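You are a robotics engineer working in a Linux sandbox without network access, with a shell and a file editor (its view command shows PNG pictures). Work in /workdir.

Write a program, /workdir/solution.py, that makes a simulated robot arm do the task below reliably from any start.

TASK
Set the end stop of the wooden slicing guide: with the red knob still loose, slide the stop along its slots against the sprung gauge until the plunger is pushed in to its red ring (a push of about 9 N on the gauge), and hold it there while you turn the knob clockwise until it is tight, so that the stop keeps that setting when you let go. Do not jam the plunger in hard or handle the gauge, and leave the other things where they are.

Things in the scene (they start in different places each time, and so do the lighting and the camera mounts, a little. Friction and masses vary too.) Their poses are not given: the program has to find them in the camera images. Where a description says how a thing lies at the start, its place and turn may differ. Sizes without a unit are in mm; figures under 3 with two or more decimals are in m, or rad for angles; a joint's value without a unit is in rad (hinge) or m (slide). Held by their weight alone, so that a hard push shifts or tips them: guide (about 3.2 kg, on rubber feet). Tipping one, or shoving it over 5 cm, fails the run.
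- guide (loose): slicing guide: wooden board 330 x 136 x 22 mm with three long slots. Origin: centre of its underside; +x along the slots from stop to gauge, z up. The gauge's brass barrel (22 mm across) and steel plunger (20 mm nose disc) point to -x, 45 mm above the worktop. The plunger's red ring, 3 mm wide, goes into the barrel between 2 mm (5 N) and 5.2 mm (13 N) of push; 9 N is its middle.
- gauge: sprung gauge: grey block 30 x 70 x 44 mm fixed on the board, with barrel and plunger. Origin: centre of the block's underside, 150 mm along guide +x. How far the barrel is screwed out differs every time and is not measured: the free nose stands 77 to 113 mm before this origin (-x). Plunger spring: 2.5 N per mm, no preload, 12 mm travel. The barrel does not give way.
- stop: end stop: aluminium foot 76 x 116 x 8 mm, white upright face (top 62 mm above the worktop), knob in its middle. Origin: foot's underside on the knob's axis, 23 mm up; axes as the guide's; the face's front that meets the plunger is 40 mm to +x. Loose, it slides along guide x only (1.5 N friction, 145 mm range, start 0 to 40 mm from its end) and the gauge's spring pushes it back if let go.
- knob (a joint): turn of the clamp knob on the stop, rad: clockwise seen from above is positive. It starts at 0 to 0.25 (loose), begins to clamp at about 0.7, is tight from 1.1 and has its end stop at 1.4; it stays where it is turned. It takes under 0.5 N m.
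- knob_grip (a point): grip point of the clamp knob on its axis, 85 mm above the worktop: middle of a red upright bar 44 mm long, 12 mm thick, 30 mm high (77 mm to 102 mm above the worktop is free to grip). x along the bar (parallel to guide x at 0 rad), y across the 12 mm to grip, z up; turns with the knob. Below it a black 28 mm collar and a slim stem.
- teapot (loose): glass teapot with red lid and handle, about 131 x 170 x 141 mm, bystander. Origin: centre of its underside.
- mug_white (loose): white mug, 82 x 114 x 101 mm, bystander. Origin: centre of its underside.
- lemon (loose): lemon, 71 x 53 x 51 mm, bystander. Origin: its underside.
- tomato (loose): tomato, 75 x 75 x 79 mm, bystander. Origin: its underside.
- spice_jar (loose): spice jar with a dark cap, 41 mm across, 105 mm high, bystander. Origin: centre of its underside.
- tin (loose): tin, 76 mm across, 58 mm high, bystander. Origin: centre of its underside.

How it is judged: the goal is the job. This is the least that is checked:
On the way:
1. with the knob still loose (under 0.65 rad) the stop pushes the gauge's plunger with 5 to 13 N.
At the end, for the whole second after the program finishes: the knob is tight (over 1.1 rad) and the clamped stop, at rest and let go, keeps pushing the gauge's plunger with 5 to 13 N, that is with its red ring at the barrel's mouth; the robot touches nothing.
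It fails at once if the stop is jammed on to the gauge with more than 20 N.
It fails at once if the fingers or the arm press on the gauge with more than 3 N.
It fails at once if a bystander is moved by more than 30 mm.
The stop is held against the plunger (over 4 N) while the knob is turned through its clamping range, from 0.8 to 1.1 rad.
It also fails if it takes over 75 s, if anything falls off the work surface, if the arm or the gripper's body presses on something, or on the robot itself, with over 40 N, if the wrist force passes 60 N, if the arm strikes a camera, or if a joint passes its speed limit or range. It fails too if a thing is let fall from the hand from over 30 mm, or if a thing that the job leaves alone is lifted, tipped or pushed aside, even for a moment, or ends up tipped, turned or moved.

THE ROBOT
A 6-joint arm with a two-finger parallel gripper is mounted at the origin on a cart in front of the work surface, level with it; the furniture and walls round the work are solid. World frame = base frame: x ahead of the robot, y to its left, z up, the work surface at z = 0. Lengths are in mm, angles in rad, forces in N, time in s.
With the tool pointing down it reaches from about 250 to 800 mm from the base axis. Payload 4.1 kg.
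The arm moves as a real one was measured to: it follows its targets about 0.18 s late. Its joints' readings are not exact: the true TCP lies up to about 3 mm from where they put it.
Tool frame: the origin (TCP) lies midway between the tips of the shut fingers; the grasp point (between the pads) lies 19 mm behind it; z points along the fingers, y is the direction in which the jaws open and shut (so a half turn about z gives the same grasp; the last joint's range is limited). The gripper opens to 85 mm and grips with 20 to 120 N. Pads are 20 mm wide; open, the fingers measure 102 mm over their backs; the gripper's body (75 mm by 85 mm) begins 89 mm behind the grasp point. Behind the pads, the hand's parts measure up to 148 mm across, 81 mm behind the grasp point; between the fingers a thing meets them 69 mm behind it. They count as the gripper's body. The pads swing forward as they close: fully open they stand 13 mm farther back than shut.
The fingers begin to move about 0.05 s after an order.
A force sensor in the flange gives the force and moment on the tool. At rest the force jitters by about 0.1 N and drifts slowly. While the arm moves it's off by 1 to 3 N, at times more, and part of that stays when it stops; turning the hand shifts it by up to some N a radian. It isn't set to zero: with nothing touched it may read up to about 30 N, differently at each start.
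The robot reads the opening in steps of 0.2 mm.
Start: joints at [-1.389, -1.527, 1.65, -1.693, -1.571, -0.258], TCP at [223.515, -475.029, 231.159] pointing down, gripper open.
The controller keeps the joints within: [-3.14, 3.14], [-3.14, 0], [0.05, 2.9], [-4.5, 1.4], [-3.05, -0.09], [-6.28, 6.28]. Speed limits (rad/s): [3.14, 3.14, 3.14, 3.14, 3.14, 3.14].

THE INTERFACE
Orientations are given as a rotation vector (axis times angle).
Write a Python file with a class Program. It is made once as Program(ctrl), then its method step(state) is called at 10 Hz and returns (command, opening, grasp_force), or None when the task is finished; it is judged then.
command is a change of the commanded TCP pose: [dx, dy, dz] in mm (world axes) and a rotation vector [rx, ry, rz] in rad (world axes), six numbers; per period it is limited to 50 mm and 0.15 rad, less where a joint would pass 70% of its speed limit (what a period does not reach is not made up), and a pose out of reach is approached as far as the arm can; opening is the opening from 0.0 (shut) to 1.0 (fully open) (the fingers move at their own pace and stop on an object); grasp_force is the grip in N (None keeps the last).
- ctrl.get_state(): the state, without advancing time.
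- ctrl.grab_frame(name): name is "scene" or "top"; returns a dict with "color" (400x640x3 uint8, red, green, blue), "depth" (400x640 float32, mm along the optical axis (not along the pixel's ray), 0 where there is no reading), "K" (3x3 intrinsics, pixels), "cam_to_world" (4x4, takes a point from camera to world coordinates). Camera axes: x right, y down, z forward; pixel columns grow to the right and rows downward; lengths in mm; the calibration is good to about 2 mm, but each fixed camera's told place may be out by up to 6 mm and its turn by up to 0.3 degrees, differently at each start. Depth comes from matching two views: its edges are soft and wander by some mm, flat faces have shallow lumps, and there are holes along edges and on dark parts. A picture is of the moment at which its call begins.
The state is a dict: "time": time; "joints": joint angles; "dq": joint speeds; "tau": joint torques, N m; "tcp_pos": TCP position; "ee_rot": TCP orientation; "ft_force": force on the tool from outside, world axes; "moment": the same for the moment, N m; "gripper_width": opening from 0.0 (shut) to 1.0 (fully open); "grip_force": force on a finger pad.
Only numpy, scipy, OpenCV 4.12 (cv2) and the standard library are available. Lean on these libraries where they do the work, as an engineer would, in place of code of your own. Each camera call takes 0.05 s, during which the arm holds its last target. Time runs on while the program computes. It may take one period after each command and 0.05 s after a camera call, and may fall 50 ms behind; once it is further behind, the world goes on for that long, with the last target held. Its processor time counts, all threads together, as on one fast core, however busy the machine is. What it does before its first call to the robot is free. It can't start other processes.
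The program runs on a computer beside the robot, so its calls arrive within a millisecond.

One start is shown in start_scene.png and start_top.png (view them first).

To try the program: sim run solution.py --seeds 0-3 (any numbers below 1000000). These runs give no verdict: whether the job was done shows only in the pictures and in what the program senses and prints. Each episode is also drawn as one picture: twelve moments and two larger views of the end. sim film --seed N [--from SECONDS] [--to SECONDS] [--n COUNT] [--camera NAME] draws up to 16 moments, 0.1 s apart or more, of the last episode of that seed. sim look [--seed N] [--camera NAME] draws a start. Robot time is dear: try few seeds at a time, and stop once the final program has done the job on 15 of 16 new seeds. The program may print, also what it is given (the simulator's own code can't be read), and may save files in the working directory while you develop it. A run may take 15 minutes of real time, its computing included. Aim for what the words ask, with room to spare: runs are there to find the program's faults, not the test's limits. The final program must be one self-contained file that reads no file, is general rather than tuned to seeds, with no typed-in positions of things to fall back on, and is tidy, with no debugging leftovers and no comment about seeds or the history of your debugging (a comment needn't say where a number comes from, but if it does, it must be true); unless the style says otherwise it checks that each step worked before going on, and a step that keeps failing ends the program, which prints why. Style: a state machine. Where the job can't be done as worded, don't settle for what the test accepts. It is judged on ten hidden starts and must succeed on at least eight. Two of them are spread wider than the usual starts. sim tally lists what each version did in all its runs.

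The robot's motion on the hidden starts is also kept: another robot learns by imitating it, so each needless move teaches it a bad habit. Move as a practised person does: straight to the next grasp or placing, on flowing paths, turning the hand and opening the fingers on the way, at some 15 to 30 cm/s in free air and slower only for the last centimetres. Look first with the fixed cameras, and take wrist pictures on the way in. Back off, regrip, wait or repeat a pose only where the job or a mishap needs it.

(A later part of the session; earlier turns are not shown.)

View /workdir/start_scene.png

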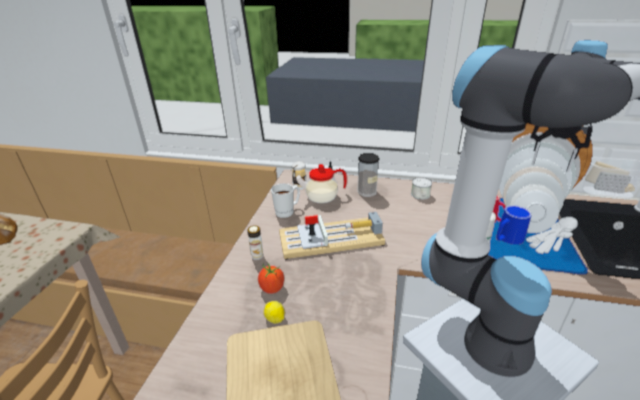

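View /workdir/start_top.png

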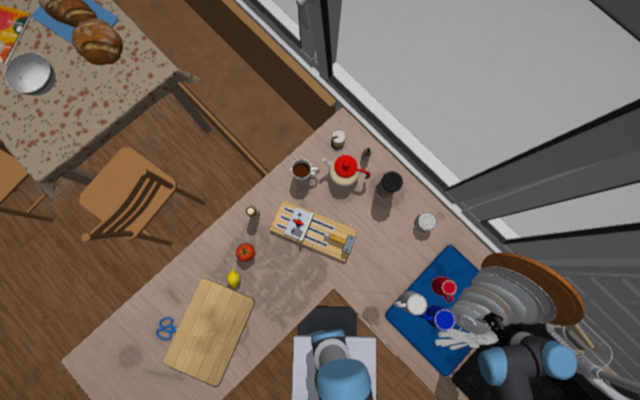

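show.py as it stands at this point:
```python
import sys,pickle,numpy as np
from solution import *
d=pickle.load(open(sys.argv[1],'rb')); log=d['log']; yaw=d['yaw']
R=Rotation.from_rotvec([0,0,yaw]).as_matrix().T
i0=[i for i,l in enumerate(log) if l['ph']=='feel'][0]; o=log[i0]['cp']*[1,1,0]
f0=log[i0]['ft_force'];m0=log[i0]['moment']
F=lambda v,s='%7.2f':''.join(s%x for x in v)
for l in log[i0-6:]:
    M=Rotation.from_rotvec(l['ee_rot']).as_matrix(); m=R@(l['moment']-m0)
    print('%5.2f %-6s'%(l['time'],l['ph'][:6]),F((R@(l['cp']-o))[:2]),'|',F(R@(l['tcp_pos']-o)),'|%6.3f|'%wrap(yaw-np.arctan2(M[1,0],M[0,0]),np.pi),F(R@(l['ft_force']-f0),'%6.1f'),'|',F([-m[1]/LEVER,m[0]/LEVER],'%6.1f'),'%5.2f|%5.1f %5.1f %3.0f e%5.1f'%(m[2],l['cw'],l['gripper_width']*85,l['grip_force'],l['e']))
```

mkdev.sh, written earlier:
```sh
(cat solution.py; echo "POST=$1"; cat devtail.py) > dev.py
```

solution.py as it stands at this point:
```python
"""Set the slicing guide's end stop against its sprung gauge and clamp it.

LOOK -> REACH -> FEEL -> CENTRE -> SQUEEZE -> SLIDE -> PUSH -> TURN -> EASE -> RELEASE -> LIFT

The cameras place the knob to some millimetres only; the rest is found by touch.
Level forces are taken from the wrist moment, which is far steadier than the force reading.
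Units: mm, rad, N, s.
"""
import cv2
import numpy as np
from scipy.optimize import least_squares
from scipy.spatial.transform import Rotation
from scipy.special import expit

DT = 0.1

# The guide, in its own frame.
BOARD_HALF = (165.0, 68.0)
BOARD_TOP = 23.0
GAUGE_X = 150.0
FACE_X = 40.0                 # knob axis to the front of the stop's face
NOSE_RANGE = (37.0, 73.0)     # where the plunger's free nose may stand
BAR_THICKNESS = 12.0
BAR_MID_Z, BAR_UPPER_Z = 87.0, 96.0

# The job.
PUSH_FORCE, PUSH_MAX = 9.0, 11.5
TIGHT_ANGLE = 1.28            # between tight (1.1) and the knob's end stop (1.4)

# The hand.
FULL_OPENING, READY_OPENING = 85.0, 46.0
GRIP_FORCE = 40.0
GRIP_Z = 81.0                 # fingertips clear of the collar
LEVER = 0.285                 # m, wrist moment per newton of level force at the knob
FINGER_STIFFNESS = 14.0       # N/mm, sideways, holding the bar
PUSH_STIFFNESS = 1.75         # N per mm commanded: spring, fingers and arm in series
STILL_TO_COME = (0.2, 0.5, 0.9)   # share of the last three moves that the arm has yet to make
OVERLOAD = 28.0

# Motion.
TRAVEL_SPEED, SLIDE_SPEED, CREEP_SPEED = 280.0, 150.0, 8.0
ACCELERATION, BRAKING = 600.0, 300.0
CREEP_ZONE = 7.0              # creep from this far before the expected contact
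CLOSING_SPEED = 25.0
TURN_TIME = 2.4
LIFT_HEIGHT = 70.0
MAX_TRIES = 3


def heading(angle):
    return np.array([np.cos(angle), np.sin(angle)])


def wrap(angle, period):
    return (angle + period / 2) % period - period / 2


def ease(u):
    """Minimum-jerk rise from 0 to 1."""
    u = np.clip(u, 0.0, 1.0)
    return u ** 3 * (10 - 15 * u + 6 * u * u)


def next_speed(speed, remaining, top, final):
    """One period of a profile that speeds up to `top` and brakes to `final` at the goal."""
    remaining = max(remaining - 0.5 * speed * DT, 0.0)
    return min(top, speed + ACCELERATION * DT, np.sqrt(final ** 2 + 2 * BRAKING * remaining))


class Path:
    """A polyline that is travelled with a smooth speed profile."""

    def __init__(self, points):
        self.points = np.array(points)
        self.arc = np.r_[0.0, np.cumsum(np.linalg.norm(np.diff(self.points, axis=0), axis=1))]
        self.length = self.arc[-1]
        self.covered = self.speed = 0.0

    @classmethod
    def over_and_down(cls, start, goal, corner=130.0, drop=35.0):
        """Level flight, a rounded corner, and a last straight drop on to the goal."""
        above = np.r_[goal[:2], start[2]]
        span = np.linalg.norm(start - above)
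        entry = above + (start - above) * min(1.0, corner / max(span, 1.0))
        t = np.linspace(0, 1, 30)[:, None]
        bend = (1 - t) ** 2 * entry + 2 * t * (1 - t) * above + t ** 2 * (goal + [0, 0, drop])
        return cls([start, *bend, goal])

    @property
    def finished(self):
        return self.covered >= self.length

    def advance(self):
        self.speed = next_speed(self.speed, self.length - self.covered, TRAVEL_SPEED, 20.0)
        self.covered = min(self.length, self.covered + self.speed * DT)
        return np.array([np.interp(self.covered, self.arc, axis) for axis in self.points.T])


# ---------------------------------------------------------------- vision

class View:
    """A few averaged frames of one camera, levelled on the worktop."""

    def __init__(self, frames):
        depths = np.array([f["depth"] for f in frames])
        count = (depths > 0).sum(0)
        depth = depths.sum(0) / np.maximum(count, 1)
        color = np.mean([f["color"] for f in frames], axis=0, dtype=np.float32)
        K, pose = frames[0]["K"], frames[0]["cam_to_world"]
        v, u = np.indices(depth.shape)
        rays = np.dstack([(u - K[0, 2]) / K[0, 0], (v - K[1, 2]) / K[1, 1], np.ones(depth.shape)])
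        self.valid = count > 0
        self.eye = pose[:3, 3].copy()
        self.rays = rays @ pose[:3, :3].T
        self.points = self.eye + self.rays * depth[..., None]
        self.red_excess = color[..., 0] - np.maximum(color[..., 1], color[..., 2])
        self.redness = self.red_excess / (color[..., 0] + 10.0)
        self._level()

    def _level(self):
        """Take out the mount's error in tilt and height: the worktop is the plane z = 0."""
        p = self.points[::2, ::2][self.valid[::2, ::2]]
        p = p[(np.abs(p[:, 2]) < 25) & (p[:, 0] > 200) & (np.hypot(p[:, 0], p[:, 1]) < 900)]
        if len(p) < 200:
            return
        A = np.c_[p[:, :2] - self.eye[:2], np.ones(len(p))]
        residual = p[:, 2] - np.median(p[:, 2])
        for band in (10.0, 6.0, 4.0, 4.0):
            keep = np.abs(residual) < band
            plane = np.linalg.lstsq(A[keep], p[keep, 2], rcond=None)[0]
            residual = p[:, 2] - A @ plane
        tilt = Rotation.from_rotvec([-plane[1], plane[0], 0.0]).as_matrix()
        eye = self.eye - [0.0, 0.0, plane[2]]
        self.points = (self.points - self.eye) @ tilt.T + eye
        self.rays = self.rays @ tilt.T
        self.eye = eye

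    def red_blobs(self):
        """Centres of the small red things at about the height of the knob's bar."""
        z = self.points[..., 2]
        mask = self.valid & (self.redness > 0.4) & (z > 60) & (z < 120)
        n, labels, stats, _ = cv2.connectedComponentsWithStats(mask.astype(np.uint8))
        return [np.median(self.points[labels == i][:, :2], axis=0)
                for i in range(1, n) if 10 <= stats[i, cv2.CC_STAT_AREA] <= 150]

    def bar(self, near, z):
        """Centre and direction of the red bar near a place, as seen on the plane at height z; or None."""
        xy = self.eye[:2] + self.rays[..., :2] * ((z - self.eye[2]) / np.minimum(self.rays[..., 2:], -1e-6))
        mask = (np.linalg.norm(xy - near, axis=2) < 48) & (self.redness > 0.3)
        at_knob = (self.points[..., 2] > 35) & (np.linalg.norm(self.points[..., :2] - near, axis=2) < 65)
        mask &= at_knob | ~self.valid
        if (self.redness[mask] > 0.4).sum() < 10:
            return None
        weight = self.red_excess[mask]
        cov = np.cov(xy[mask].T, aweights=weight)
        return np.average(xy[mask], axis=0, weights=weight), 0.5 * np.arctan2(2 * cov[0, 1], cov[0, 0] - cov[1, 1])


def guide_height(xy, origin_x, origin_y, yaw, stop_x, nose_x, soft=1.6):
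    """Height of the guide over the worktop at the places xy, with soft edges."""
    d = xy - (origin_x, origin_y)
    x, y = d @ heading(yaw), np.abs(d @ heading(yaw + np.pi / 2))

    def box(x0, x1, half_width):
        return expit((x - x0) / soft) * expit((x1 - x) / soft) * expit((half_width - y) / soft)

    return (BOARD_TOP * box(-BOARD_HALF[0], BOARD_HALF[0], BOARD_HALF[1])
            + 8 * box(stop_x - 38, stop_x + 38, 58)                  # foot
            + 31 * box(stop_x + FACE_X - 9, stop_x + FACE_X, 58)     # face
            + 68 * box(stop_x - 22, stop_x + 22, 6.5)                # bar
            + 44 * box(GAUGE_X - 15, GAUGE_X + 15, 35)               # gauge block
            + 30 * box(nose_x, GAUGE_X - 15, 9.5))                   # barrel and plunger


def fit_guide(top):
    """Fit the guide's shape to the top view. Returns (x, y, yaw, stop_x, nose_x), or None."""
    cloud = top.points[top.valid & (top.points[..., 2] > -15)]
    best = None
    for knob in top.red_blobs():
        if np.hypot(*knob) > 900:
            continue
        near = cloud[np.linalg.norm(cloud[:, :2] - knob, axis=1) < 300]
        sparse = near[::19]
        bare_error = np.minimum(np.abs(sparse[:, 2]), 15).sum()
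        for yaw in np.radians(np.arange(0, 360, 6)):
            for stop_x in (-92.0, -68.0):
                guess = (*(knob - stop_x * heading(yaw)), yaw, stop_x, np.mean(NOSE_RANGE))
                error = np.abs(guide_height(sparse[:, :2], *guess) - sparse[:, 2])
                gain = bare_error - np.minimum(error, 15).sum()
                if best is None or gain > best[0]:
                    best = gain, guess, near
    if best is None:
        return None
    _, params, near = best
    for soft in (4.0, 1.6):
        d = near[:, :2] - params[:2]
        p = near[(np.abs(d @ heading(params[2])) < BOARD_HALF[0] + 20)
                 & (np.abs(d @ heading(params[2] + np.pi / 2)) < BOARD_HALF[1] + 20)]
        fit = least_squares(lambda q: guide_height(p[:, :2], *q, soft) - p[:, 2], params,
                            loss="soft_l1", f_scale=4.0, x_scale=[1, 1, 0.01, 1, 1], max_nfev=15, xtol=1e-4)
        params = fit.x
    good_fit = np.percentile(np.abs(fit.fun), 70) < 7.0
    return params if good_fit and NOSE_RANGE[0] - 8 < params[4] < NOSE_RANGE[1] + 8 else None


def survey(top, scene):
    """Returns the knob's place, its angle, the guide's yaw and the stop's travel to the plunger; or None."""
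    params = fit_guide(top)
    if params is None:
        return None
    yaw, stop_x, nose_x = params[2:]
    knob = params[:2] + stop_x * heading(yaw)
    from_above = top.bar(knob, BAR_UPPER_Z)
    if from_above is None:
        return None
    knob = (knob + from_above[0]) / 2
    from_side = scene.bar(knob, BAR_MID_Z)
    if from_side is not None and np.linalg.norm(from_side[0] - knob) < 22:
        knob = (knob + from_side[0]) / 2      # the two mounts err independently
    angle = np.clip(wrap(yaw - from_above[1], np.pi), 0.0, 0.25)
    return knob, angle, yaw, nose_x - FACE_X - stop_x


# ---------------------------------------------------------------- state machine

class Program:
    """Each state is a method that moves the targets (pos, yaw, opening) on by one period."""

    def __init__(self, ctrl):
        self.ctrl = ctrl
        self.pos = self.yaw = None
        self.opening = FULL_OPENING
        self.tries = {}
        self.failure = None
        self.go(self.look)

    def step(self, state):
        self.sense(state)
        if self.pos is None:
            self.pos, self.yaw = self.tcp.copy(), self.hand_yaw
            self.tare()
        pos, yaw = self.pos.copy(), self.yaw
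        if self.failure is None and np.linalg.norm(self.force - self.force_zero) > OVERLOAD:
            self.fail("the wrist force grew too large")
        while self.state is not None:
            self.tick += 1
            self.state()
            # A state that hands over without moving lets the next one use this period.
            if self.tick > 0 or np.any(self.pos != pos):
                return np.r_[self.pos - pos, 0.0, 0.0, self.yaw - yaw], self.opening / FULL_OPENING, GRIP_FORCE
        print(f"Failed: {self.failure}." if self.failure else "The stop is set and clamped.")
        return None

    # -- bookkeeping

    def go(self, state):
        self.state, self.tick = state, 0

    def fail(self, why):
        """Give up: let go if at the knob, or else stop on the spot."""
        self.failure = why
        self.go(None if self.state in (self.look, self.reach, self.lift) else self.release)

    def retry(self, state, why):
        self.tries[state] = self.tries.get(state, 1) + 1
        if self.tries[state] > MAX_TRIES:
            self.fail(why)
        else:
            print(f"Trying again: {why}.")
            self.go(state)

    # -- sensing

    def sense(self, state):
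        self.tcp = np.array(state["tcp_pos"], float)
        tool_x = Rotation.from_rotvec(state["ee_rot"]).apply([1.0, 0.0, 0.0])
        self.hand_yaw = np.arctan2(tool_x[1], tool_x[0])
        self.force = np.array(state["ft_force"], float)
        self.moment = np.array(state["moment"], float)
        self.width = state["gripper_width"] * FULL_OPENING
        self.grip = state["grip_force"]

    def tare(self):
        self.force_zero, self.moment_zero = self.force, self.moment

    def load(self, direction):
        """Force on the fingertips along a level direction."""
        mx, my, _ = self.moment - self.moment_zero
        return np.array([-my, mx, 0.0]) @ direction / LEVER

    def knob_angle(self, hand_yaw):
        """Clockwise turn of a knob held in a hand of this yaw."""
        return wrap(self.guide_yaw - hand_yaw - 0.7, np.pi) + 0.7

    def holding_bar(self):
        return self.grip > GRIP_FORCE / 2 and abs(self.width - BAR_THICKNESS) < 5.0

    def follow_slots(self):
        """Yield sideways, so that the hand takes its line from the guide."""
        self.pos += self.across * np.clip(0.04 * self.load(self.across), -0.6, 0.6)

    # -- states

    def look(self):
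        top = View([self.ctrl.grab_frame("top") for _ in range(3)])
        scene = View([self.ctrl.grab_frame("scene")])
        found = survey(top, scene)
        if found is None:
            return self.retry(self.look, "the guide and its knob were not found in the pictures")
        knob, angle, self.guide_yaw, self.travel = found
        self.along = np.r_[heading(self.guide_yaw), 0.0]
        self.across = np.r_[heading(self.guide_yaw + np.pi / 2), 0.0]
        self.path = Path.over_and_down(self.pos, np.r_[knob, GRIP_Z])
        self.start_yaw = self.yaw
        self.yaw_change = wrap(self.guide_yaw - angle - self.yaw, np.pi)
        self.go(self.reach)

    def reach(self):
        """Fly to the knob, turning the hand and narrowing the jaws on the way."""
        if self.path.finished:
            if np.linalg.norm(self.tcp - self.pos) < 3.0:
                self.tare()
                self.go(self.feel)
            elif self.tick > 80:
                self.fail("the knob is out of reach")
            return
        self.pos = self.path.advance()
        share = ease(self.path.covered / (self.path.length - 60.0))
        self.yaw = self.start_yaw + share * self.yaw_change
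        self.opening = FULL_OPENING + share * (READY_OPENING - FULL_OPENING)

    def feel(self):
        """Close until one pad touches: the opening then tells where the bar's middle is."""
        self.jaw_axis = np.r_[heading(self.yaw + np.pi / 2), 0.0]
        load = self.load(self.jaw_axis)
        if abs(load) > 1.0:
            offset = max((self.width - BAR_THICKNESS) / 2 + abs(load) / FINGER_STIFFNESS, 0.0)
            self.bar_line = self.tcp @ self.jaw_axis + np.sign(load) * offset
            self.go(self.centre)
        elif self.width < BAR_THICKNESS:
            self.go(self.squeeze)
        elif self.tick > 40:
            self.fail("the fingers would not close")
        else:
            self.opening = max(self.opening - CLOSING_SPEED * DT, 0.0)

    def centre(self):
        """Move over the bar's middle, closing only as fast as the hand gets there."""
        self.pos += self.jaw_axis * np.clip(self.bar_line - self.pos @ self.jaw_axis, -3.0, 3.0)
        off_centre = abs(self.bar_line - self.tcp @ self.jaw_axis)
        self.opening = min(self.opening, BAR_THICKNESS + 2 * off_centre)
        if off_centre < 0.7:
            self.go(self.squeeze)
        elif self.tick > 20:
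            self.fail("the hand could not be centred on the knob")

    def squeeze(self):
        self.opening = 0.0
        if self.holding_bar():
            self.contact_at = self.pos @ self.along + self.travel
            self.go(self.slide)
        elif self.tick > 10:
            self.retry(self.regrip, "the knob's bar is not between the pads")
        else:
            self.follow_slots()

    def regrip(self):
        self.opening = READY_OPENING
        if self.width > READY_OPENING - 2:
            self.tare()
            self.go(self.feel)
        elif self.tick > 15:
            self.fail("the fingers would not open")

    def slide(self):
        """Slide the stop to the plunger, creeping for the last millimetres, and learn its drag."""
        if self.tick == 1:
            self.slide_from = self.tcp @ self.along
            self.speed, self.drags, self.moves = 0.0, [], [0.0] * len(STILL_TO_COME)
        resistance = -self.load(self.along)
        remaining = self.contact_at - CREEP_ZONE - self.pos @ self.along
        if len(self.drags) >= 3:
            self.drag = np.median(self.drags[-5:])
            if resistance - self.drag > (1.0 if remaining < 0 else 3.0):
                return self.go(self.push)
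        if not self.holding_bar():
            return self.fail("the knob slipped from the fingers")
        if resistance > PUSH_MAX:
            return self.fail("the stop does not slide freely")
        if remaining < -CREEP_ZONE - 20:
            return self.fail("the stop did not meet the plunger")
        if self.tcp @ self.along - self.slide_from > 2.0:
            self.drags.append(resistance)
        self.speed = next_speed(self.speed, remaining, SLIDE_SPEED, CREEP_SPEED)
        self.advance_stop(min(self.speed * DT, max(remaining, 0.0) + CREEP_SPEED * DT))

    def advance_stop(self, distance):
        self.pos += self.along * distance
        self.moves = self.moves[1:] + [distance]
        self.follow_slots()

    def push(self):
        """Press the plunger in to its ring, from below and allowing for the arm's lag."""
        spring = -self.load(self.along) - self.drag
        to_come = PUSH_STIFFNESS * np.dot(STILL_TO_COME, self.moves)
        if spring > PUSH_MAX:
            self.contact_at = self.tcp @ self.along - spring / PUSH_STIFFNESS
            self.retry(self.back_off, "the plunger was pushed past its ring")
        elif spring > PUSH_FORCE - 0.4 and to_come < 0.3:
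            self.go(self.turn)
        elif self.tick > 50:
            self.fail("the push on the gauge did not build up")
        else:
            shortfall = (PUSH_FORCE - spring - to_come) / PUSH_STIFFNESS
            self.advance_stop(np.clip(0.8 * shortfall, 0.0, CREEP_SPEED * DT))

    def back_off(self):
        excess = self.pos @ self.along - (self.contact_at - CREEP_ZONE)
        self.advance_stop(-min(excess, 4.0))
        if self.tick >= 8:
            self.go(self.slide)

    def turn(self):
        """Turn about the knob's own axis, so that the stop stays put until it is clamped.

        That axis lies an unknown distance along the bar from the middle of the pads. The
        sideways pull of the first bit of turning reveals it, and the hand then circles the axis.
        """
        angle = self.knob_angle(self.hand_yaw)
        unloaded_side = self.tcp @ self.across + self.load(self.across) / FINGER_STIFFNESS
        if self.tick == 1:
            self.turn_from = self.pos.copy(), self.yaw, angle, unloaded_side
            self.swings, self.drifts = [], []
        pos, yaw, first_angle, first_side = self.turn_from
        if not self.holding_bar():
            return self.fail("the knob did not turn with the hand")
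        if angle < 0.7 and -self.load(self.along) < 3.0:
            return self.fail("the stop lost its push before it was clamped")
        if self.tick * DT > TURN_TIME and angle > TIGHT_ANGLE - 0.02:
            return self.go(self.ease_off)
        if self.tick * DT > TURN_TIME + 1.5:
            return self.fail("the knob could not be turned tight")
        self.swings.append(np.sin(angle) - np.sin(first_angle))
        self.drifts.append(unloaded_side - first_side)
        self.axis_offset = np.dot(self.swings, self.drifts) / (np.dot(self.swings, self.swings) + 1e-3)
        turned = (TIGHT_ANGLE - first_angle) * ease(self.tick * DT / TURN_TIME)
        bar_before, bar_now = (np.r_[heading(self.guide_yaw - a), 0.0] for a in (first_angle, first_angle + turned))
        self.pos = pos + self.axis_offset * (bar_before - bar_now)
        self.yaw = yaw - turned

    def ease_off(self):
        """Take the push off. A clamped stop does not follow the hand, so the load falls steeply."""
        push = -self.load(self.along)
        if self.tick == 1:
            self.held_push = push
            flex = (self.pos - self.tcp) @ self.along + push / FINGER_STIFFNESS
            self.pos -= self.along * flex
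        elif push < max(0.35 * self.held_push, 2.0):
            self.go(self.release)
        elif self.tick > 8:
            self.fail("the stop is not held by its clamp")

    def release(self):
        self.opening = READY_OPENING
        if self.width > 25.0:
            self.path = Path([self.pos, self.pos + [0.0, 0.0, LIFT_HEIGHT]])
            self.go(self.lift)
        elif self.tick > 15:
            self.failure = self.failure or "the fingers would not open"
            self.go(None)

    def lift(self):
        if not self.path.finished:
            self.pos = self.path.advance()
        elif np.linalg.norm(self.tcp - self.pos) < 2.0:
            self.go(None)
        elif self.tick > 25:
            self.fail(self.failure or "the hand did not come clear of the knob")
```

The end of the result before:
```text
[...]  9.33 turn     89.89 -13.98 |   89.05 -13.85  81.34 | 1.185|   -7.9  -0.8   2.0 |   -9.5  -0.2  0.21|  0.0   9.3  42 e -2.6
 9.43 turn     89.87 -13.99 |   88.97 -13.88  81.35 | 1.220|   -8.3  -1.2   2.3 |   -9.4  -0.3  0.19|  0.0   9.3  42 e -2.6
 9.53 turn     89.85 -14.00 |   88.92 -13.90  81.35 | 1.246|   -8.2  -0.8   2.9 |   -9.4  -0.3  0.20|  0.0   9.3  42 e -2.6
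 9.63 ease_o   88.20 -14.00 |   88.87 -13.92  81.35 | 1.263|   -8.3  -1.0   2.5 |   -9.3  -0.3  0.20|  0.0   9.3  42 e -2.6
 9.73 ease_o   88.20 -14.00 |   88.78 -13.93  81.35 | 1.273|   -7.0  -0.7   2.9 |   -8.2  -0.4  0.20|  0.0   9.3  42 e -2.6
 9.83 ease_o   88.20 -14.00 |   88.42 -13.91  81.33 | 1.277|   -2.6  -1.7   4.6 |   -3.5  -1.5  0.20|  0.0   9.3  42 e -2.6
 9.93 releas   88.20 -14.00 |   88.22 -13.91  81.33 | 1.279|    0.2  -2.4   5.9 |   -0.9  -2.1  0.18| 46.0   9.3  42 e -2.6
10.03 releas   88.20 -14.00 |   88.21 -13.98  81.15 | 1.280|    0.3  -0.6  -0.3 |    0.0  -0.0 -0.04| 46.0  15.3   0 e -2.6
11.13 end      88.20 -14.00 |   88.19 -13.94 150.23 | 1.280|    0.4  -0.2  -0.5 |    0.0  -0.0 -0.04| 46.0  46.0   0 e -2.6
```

```bash
cd /workdir; python3 - <<'E'
s=open('solution.py').read()
s=s.replace('''        print(f"Failed: {self.failure}." if self.failure else "The stop is set and clamped.")
''','''        if self.failure:
            print(f"Failed: {self.failure}.")
        else:
            print(f"Stop set at {self.set_force:.1f} N and clamped at {self.knob_angle(self.hand_yaw):.2f} rad.")
''')
s=s.replace('''to_come < 0.3:
''','''to_come < 0.3:
            self.set_force = spring + to_come
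''')
open('solution.py','w').write(s)
E
rm logs/*
sh mkdev.sh 1; cat >> dev.py <<E

def survey(top,scene):
    k,a,y,t=_sv(top,scene)
    return k,a,y,t+14
E
sim run dev.py --seeds 5;  python3 show.py logs/* | grep -v -e lift -e reach -e feel -e turn; rm logs/*; sh mkdev.sh 1; sim run dev.py --seeds 10-13; python3 summ.py logs/*
```

View /workdir/a.png

```text
seed 5: ran (17.23 s, 0.28 s of it while the program computed)
  peaks (forces smoothed over 0.04 s; joint_speed as a share of its limit): {'wrist_N': 13.75, 'joint_speed': 0.4}
  printed:
    Trying again: the plunger was pushed past its ring.
    Stop set at 9.0 N and clamped at 1.28 rad.
    /workdir/logs/r602_-59.pkl
seed 5 drawn, picture: /workdir/pics/film_12_5.png
1 run
 5.08 centre   -0.35  -2.98 |   -0.13  -0.40  81.01 | 0.118|    0.2  -8.1   5.7 |    0.4  -8.1  0.07| 21.0  21.2   4 e  0.0
 5.18 centre   -0.66  -5.55 |   -0.15  -0.67  81.05 | 0.118|    0.7  -5.2   4.2 |    0.5  -5.4  0.05| 21.0  21.1   3 e  0.0
 5.28 centre   -0.66  -5.55 |   -0.22  -1.69  81.05 | 0.118|    0.2   0.2   0.2 |    0.0   0.1 -0.01| 19.8  21.1   0 e  0.0
 5.38 centre   -0.66  -5.55 |   -0.44  -3.71  81.00 | 0.118|   -0.3  -0.2  -0.4 |    0.0  -0.1 -0.01| 15.7  19.8   0 e  0.0
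 5.48 squeez   -0.66  -5.55 |   -0.59  -4.88  81.02 | 0.118|    0.5   0.1  -0.6 |    0.1   0.0 -0.02|  0.0  16.0   0 e  0.0
 5.58 slide     5.34  -5.69 |   -0.68  -5.40  81.02 | 0.118|   -0.1  -2.8   7.2 |    0.4  -3.5  0.11|  0.0  10.1  28 e  0.0
 5.68 slide    17.34  -5.72 |   -0.38  -5.46  81.23 | 0.118|   -2.2  -0.6   1.9 |   -2.4  -0.9  0.10|  0.0   9.3  42 e  0.0
 5.78 slide    32.34  -5.73 |    2.76  -5.60  81.17 | 0.117|   -2.9  -0.2   2.1 |   -2.5  -0.1  0.10|  0.0   9.3  42 e  0.0
 5.88 slide    47.34  -5.75 |   10.76  -5.62  81.17 | 0.117|   -2.7  -0.9   2.1 |   -2.7  -0.4  0.13|  0.0   9.3  42 e  0.0
 5.98 slide    62.34  -5.79 |   22.78  -5.61  81.17 | 0.117|   -2.1  -1.6   2.7 |   -2.4  -1.1  0.12|  0.0   9.3  42 e  0.0
 6.08 slide    77.34  -5.86 |   36.73  -5.62  81.17 | 0.117|   -2.5  -1.5   2.0 |   -2.3  -1.8  0.14|  0.0   9.3  42 e  0.0
 6.18 slide    91.97  -5.95 |   51.38  -5.65  81.17 | 0.117|   -1.3  -1.7   2.4 |   -2.2  -2.2  0.14|  0.0   9.3  42 e  0.0
 6.28 slide   103.26  -6.04 |   66.26  -5.69  81.18 | 0.117|   -2.2  -3.3   2.4 |   -2.2  -2.3  0.12|  0.0   9.3  42 e  0.0
 6.38 slide   111.60  -6.13 |   80.85  -5.76  81.17 | 0.117|   -2.3  -2.7   1.9 |   -1.9  -2.2  0.15|  0.0   9.3  42 e  0.0
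 6.48 slide   116.93  -6.19 |   93.72  -5.84  81.18 | 0.118|   -1.1  -0.9   1.9 |   -1.7  -1.5  0.15|  0.0   9.3  42 e  0.0
 6.58 slide   119.27  -6.23 |  104.02  -5.92  81.17 | 0.118|   -1.2  -0.9   1.8 |   -1.4  -0.9  0.13|  0.0   9.3  42 e  0.0
 6.68 slide   120.07  -6.24 |  111.46  -5.94  81.22 | 0.118|   -1.7  -0.5   1.9 |   -1.4  -0.3  0.14|  0.0   9.3  42 e  0.0
 6.78 push    120.07  -6.19 |  115.33  -6.01  81.25 | 0.117|   -9.1   0.7   0.9 |   -9.8   1.2  0.10|  0.0   9.3  42 e  0.0
 6.88 back_o  116.07  -6.10 |  117.07  -6.05  81.27 | 0.117|  -13.3   1.6   0.0 |  -13.6   2.1  0.10|  0.0   9.3  42 e  0.0
 6.98 back_o  112.07  -6.02 |  117.50  -6.07  81.26 | 0.117|  -13.3   1.7  -0.0 |  -13.9   2.2  0.09|  0.0   9.3  42 e  0.0
 7.08 back_o  108.07  -5.97 |  116.32  -6.04  81.24 | 0.117|   -8.4   0.5   0.8 |   -9.0   1.1  0.12|  0.0   9.3  42 e  0.0
 7.18 back_o  104.07  -5.98 |  113.78  -5.98  81.22 | 0.117|   -2.9  -1.1   2.0 |   -3.3  -0.1  0.10|  0.0   9.3  42 e  0.0
 7.28 back_o  103.28  -6.04 |  110.83  -5.94  81.21 | 0.118|    2.9  -1.7   3.0 |    2.2  -1.4  0.13|  0.0   9.3  42 e  0.0
 7.38 back_o  103.28  -6.09 |  107.26  -5.91  81.22 | 0.118|    1.9  -1.1   2.8 |    1.6  -1.4  0.12|  0.0   9.3  42 e  0.0
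 7.48 back_o  103.28  -6.13 |  104.93  -5.90  81.22 | 0.118|    1.3  -0.9   2.9 |    1.5  -0.9  0.12|  0.0   9.3  42 e  0.0
 7.58 slide   103.28  -6.15 |  103.95  -5.91  81.23 | 0.118|    1.8  -0.7   2.5 |    1.6  -0.5  0.13|  0.0   9.3  42 e  0.0
 7.68 slide   104.08  -6.15 |  103.61  -5.93  81.23 | 0.118|    1.9  -0.8   2.1 |    1.7  -0.2  0.14|  0.0   9.3  42 e  0.0
 7.78 slide   104.88  -6.15 |  103.56  -5.94  81.23 | 0.118|    1.7  -0.1   2.0 |    1.4   0.0  0.12|  0.0   9.3  42 e  0.0
 7.88 slide   105.68  -6.13 |  103.76  -5.94  81.24 | 0.118|   -0.6   0.3   1.8 |   -0.7   0.5  0.12|  0.0   9.3  42 e  0.0
 7.98 slide   106.48  -6.11 |  104.19  -5.95  81.23 | 0.118|   -1.3   0.1   1.4 |   -1.5   0.7  0.11|  0.0   9.3  42 e  0.0
 8.08 slide   107.28  -6.08 |  104.92  -5.95  81.23 | 0.118|   -1.2   0.3   1.7 |   -1.6   0.6  0.11|  0.0   9.3  42 e  0.0
 8.18 slide   108.08  -6.07 |  105.70  -5.94  81.23 | 0.118|   -1.3   0.1   1.9 |   -1.6   0.4  0.12|  0.0   9.3  42 e  0.0
 8.28 slide   108.88  -6.06 |  106.49  -5.94  81.23 | 0.118|   -1.5  -0.4   1.8 |   -1.6   0.2  0.12|  0.0   9.3  42 e  0.0
 8.38 slide   109.68  -6.05 |  107.28  -5.93  81.23 | 0.118|   -1.7  -0.2   1.7 |   -1.6   0.1  0.12|  0.0   9.3  42 e  0.0
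 8.48 slide   110.48  -6.05 |  108.07  -5.93  81.23 | 0.118|   -1.7  -0.3   2.1 |   -1.7   0.0  0.12|  0.0   9.3  42 e  0.0
 8.58 slide   111.28  -6.05 |  108.87  -5.93  81.23 | 0.118|   -2.2  -0.1   2.2 |   -1.6  -0.1  0.12|  0.0   9.3  42 e  0.0
 8.68 slide   112.08  -6.06 |  109.67  -5.93  81.23 | 0.118|   -1.8  -0.0   1.9 |   -1.6  -0.1  0.12|  0.0   9.3  42 e  0.0
 8.78 slide   112.88  -6.06 |  110.48  -5.92  81.23 | 0.118|   -1.8  -0.3   2.5 |   -1.6  -0.2  0.12|  0.0   9.3  42 e  0.0
 8.88 slide   113.68  -6.07 |  111.28  -5.93  81.23 | 0.118|   -1.7  -0.5   2.6 |   -1.6  -0.1  0.12|  0.0   9.3  42 e  0.0
 8.98 slide   114.48  -6.07 |  112.04  -5.93  81.23 | 0.118|   -2.2  -0.4   2.2 |   -2.4  -0.0  0.11|  0.0   9.3  42 e  0.0
 9.08 push    115.28  -6.06 |  112.67  -5.94  81.24 | 0.117|   -3.7  -0.5   2.2 |   -3.9   0.1  0.12|  0.0   9.3  42 e  0.0
 9.18 push    116.08  -6.05 |  113.30  -5.95  81.24 | 0.117|   -5.3  -0.1   2.2 |   -5.3   0.4  0.11|  0.0   9.3  42 e  0.0
 9.28 push    116.85  -6.03 |  113.92  -5.95  81.25 | 0.117|   -6.6   0.0   2.0 |   -6.7   0.5  0.12|  0.0   9.3  42 e  0.0
 9.38 push    117.01  -6.00 |  114.55  -5.96  81.25 | 0.117|   -8.0  -0.0   2.0 |   -8.1   0.6  0.10|  0.0   9.3  42 e  0.0
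 9.48 push    117.07  -5.98 |  115.12  -5.96  81.24 | 0.117|   -8.8  -0.0   1.9 |   -9.3   0.6  0.10|  0.0   9.3  42 e  0.0
 9.58 push    117.09  -5.96 |  115.46  -5.95  81.26 | 0.117|   -9.6  -0.2   1.9 |  -10.1   0.6  0.09|  0.0   9.3  42 e  0.0
12.08 ease_o  117.84  -2.54 |  118.59  -2.50  81.31 | 1.271|   -8.8   0.6   2.6 |  -10.5  -0.0  0.72|  0.0   9.3  42 e  4.1
12.18 ease_o  117.84  -2.54 |  118.45  -2.52  81.31 | 1.276|   -7.3   0.7   3.2 |   -9.5  -0.2  0.73|  0.0   9.3  42 e  4.1
12.28 ease_o  117.84  -2.54 |  118.07  -2.50  81.31 | 1.279|   -2.6  -0.1   3.5 |   -4.3  -1.0  0.74|  0.0   9.3  42 e  4.1
12.38 releas  117.84  -2.54 |  117.85  -2.49  81.30 | 1.280|    0.2  -0.7   4.3 |   -1.6  -1.5  0.75| 46.0   9.3  42 e  4.1
12.48 releas  117.84  -2.54 |  117.83  -2.58  81.09 | 1.281|    1.5   0.8  -0.4 |   -0.1   0.2  0.54| 46.0  15.2   0 e  4.1
13.58 end     117.84  -2.54 |  117.83  -2.48 150.25 | 1.281|    1.5   0.8  -0.5 |   -0.2   0.2  0.53| 46.0  46.0   0 e  4.1
seed 10: ran (15.57 s, 0.23 s of it while the program computed)
  peaks (forces smoothed over 0.04 s; joint_speed as a share of its limit): {'wrist_N': 11.11, 'joint_speed': 0.38}
  printed:
    Stop set at 9.0 N and clamped at 1.28 rad.
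    /workdir/logs/r585_-73.pkl
seed 11: ran (15.36 s, 0.21 s of it while the program computed)
  peaks (forces smoothed over 0.04 s; joint_speed as a share of its limit): {'wrist_N': 11.1, 'joint_speed': 0.4}
  printed:
    Stop set at 9.0 N and clamped at 1.28 rad.
    /workdir/logs/r564_-86.pkl
seed 12: ran (16.02 s, 0.27 s of it while the program computed)
  peaks (forces smoothed over 0.04 s; joint_speed as a share of its limit): {'wrist_N': 13.08, 'joint_speed': 0.26}
  printed:
    Stop set at 9.0 N and clamped at 1.28 rad.
    /workdir/logs/r517_149.pkl
seed 13: ran (15.97 s, 0.42 s of it while the program computed)
  peaks (forces smoothed over 0.04 s; joint_speed as a share of its limit): {'wrist_N': 11.95, 'joint_speed': 0.33}
  printed:
    Stop set at 9.0 N and clamped at 1.28 rad.
    /workdir/logs/r524_20.pkl
seed 10 drawn, picture: /workdir/pics/film_16_10.png
seed 11 drawn, picture: /workdir/pics/film_16_11.png
seed 12 drawn, picture: /workdir/pics/film_16_12.png
seed 13 drawn, picture: /workdir/pics/film_16_13.png
4 run
r517_149 T12.4 yaw -51 side  0.3 e  0.5 kneeErr -0.2 drag1.7 k2.26 S9.0 Sf8.9 S.75 9.3 S1.1 9.2 latmax 1.7 2.2 0.9 bias -0.3 eased -2.2 endangle 1.26
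r524_20 T12.3 yaw -88 side  1.5 e  2.2 kneeErr  0.1 drag1.6 k2.24 S9.0 Sf8.9 S.75 9.4 S1.1 9.3 latmax 5.2 2.3 0.9 bias  0.7 eased -2.3 endangle 1.25
r564_-86 T11.7 yaw-106 side  1.4 e  2.5 kneeErr -2.0 drag1.6 k2.24 S9.0 Sf8.1 S.75 9.3 S1.1 9.2 latmax 4.0 2.9 1.1 bias  0.1 eased -2.0 endangle 1.24
r585_-73 T11.9 yaw-103 side -2.4 e  0.2 kneeErr -1.7 drag1.6 k2.22 S9.0 Sf8.6 S.75 9.2 S1.1 9.1 latmax 4.4 2.9 0.6 bias -0.2 eased -1.9 endangle 1.31
```

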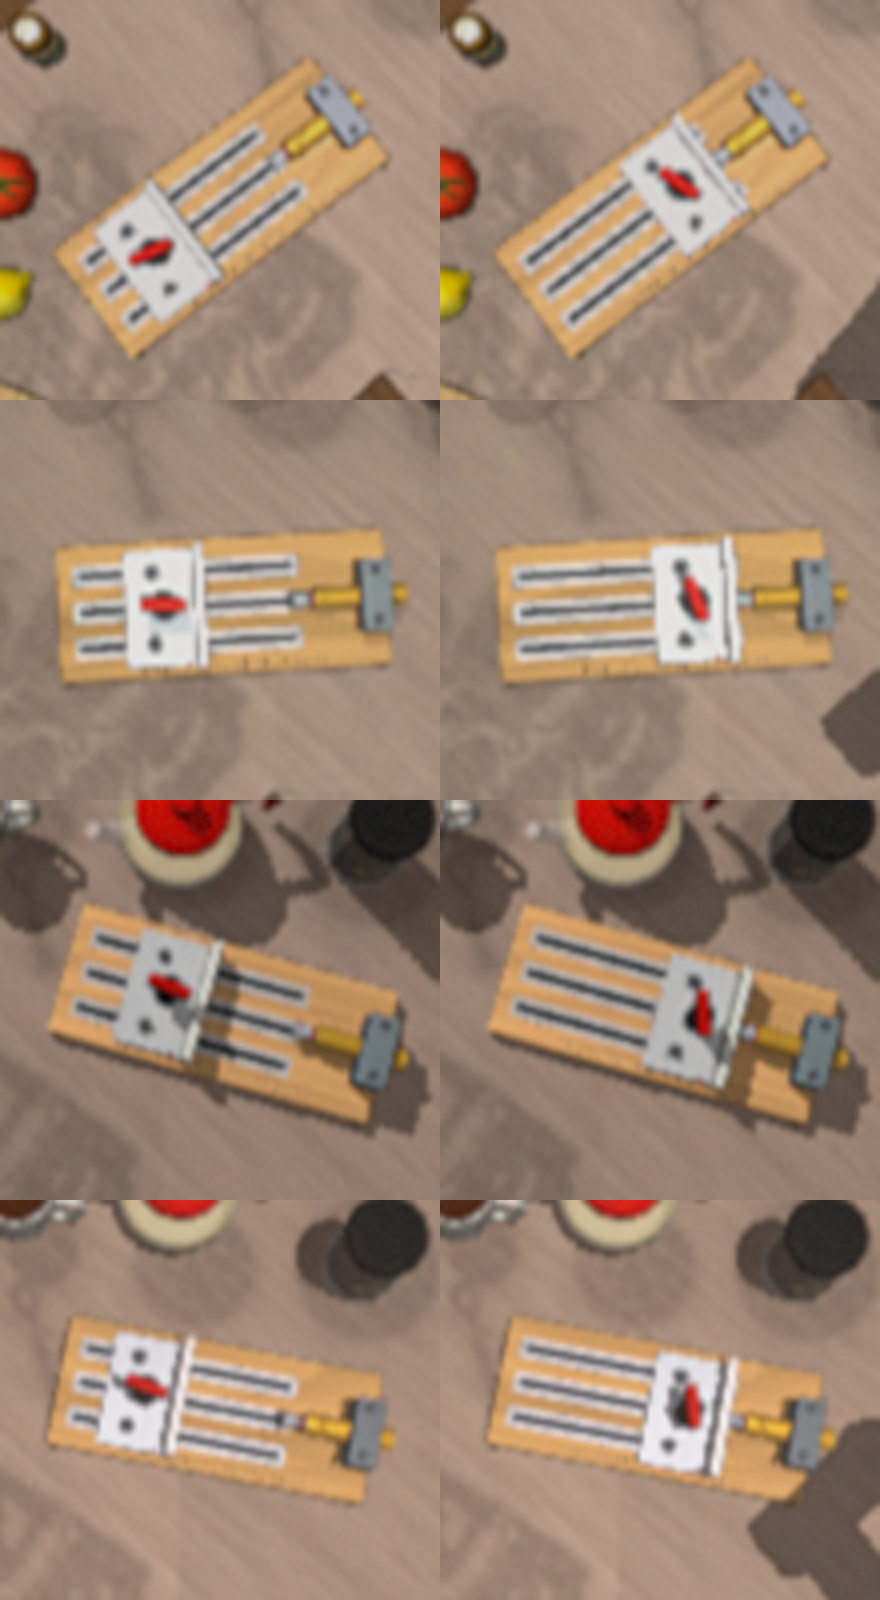

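```bash
cd /workdir; sim run solution.py --seeds 100-107 | grep -v drawn
```

```text
seed 100: ran (12.85 s, 0.35 s of it while the program computed)
  peaks (forces smoothed over 0.04 s; joint_speed as a share of its limit): {'wrist_N': 10.52, 'joint_speed': 0.49}
  printed:
    Stop set at 9.0 N and clamped at 1.28 rad.
seed 101: ran (13.47 s, 0.27 s of it while the program computed)
  peaks (forces smoothed over 0.04 s; joint_speed as a share of its limit): {'wrist_N': 12.1, 'joint_speed': 0.26}
  printed:
    Stop set at 9.0 N and clamped at 1.28 rad.
seed 102: ran (13.79 s, 0.29 s of it while the program computed)
  peaks (forces smoothed over 0.04 s; joint_speed as a share of its limit): {'wrist_N': 10.87, 'joint_speed': 0.41}
  printed:
    Stop set at 9.0 N and clamped at 1.28 rad.
seed 103: ran (13.42 s, 0.32 s of it while the program computed)
  peaks (forces smoothed over 0.04 s; joint_speed as a share of its limit): {'wrist_N': 11.82, 'joint_speed': 0.32}
  printed:
    Stop set at 9.0 N and clamped at 1.28 rad.
seed 104: ran (13.69 s, 0.19 s of it while the program computed)
  peaks (forces smoothed over 0.04 s; joint_speed as a share of its limit): {'wrist_N': 10.63, 'joint_speed': 0.33}
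  printed:
    Stop set at 8.9 N and clamped at 1.28 rad.
seed 105: ran (13.96 s, 0.26 s of it while the program computed)
  peaks (forces smoothed over 0.04 s; joint_speed as a share of its limit): {'wrist_N': 10.56, 'joint_speed': 0.34}
  printed:
    Stop set at 9.0 N and clamped at 1.28 rad.
seed 106: ran (13.18 s, 0.18 s of it while the program computed)
  peaks (forces smoothed over 0.04 s; joint_speed as a share of its limit): {'wrist_N': 10.9, 'joint_speed': 0.36}
  printed:
    Stop set at 8.9 N and clamped at 1.28 rad.
seed 107: ran (13.64 s, 0.24 s of it while the program computed)
  peaks (forces smoothed over 0.04 s; joint_speed as a share of its limit): {'wrist_N': 11.92, 'joint_speed': 0.36}
  printed:
    Stop set at 9.0 N and clamped at 1.28 rad.
8 run
```

```bash
cd /workdir; sim run solution.py --seeds 108-115 | grep -v drawn; sim tally; python3 - <<'E'
import cv2,glob,numpy as np
t=[]
for s in range(100,116):
    im=cv2.imread(glob.glob('pics/film_*_%d.png'%s)[0]); c=im[815:1015,770:1070].copy()
    cv2.putText(c,str(s),(3,14),0,.5,(0,255,255),1); t.append(cv2.resize(c,None,fx=1.3,fy=1.3))
cv2.imwrite('a.png',np.vstack([np.hstack(t[i:i+4]) for i in range(0,16,4)]))
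E
```

View /workdir/a.png

```text
seed 108: ran (13.76 s, 0.26 s of it while the program computed)
  peaks (forces smoothed over 0.04 s; joint_speed as a share of its limit): {'wrist_N': 11.61, 'joint_speed': 0.33}
  printed:
    Stop set at 9.0 N and clamped at 1.28 rad.
seed 109: ran (14.07 s, 0.17 s of it while the program computed)
  peaks (forces smoothed over 0.04 s; joint_speed as a share of its limit): {'wrist_N': 10.53, 'joint_speed': 0.35}
  printed:
    Stop set at 8.9 N and clamped at 1.28 rad.
seed 110: ran (13.82 s, 0.22 s of it while the program computed)
  peaks (forces smoothed over 0.04 s; joint_speed as a share of its limit): {'wrist_N': 10.48, 'joint_speed': 0.3}
  printed:
    Stop set at 9.0 N and clamped at 1.28 rad.
seed 111: ran (12.74 s, 0.24 s of it while the program computed)
  peaks (forces smoothed over 0.04 s; joint_speed as a share of its limit): {'wrist_N': 14.11, 'joint_speed': 0.41}
  printed:
    Stop set at 9.0 N and clamped at 1.28 rad.
seed 112: ran (13.63 s, 0.33 s of it while the program computed)
  peaks (forces smoothed over 0.04 s; joint_speed as a share of its limit): {'wrist_N': 10.42, 'joint_speed': 0.41}
  printed:
    Stop set at 9.0 N and clamped at 1.28 rad.
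seed 113: ran (13.31 s, 0.31 s of it while the program computed)
  peaks (forces smoothed over 0.04 s; joint_speed as a share of its limit): {'wrist_N': 11.19, 'joint_speed': 0.36}
  printed:
    Stop set at 9.0 N and clamped at 1.28 rad.
seed 114: ran (12.49 s, 0.19 s of it while the program computed)
  peaks (forces smoothed over 0.04 s; joint_speed as a share of its limit): {'wrist_N': 14.28, 'joint_speed': 0.32}
  printed:
    Stop set at 9.0 N and clamped at 1.28 rad.
seed 115: ran (13.69 s, 0.19 s of it while the program computed)
  peaks (forces smoothed over 0.04 s; joint_speed as a share of its limit): {'wrist_N': 12.37, 'joint_speed': 0.31}
  printed:
    Stop set at 9.1 N and clamped at 1.28 rad.
8 run
version 1, grab.py: 6 runs, on seeds 0-5; peak wrist force 0 N, highest fall 0 mm, largest shift of a thing to be left alone 0 mm
version 2, exp.py: 1 runs, on seeds 0; peak wrist force 12 N, highest fall 0 mm, largest shift of a thing to be left alone 0 mm
version 3, dev.py: 2 runs, on seeds 1-2; peak wrist force 14 N, highest fall 0 mm, largest shift of a thing to be left alone 0 mm
version 4, dev.py: 1 runs, on seeds 3; peak wrist force 10 N, highest fall 0 mm, largest shift of a thing to be left alone 0 mm
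version 5, dev.py: 1 runs, on seeds 4; peak wrist force 13 N, highest fall 0 mm, largest shift of a thing to be left alone 0 mm
version 6, dev.py: 1 runs, on seeds 5; peak wrist force 14 N, highest fall 0 mm, largest shift of a thing to be left alone 0 mm
version 7, dev.py: 4 runs, on seeds 10-13; peak wrist force 13 N, highest fall 0 mm, largest shift of a thing to be left alone 0 mm
version 8, solution.py as it stands: 16 runs, on seeds 100-115; peak wrist force 14 N, highest fall 0 mm, largest shift of a thing to be left alone 0 mm
```

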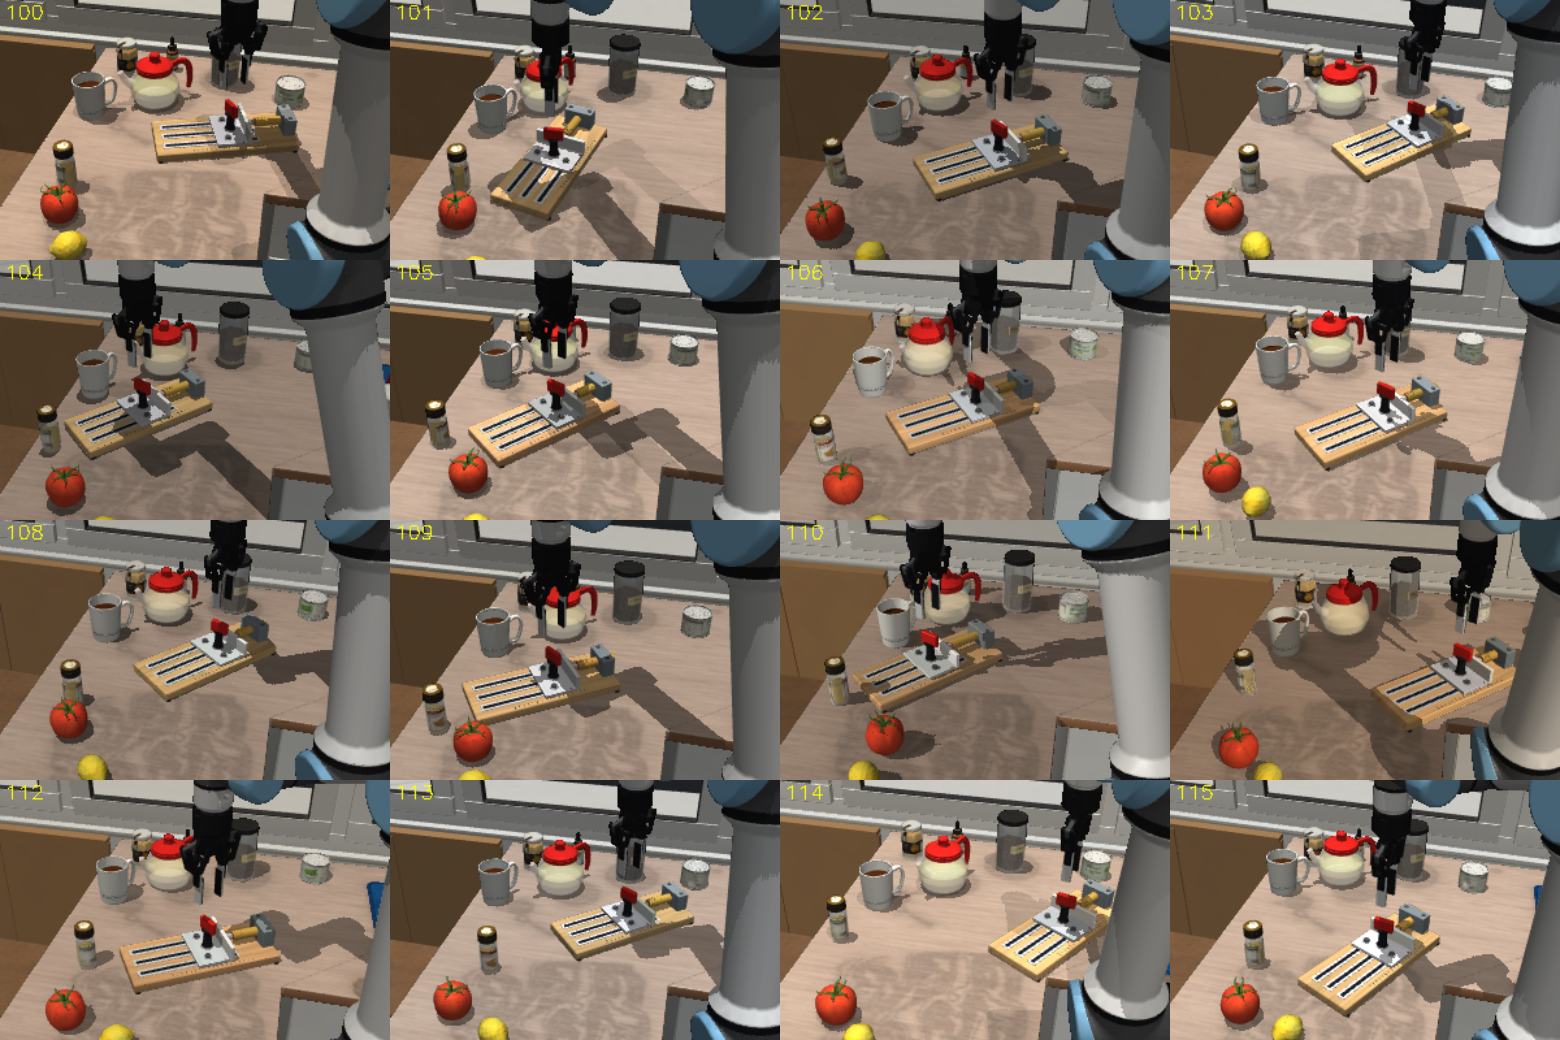

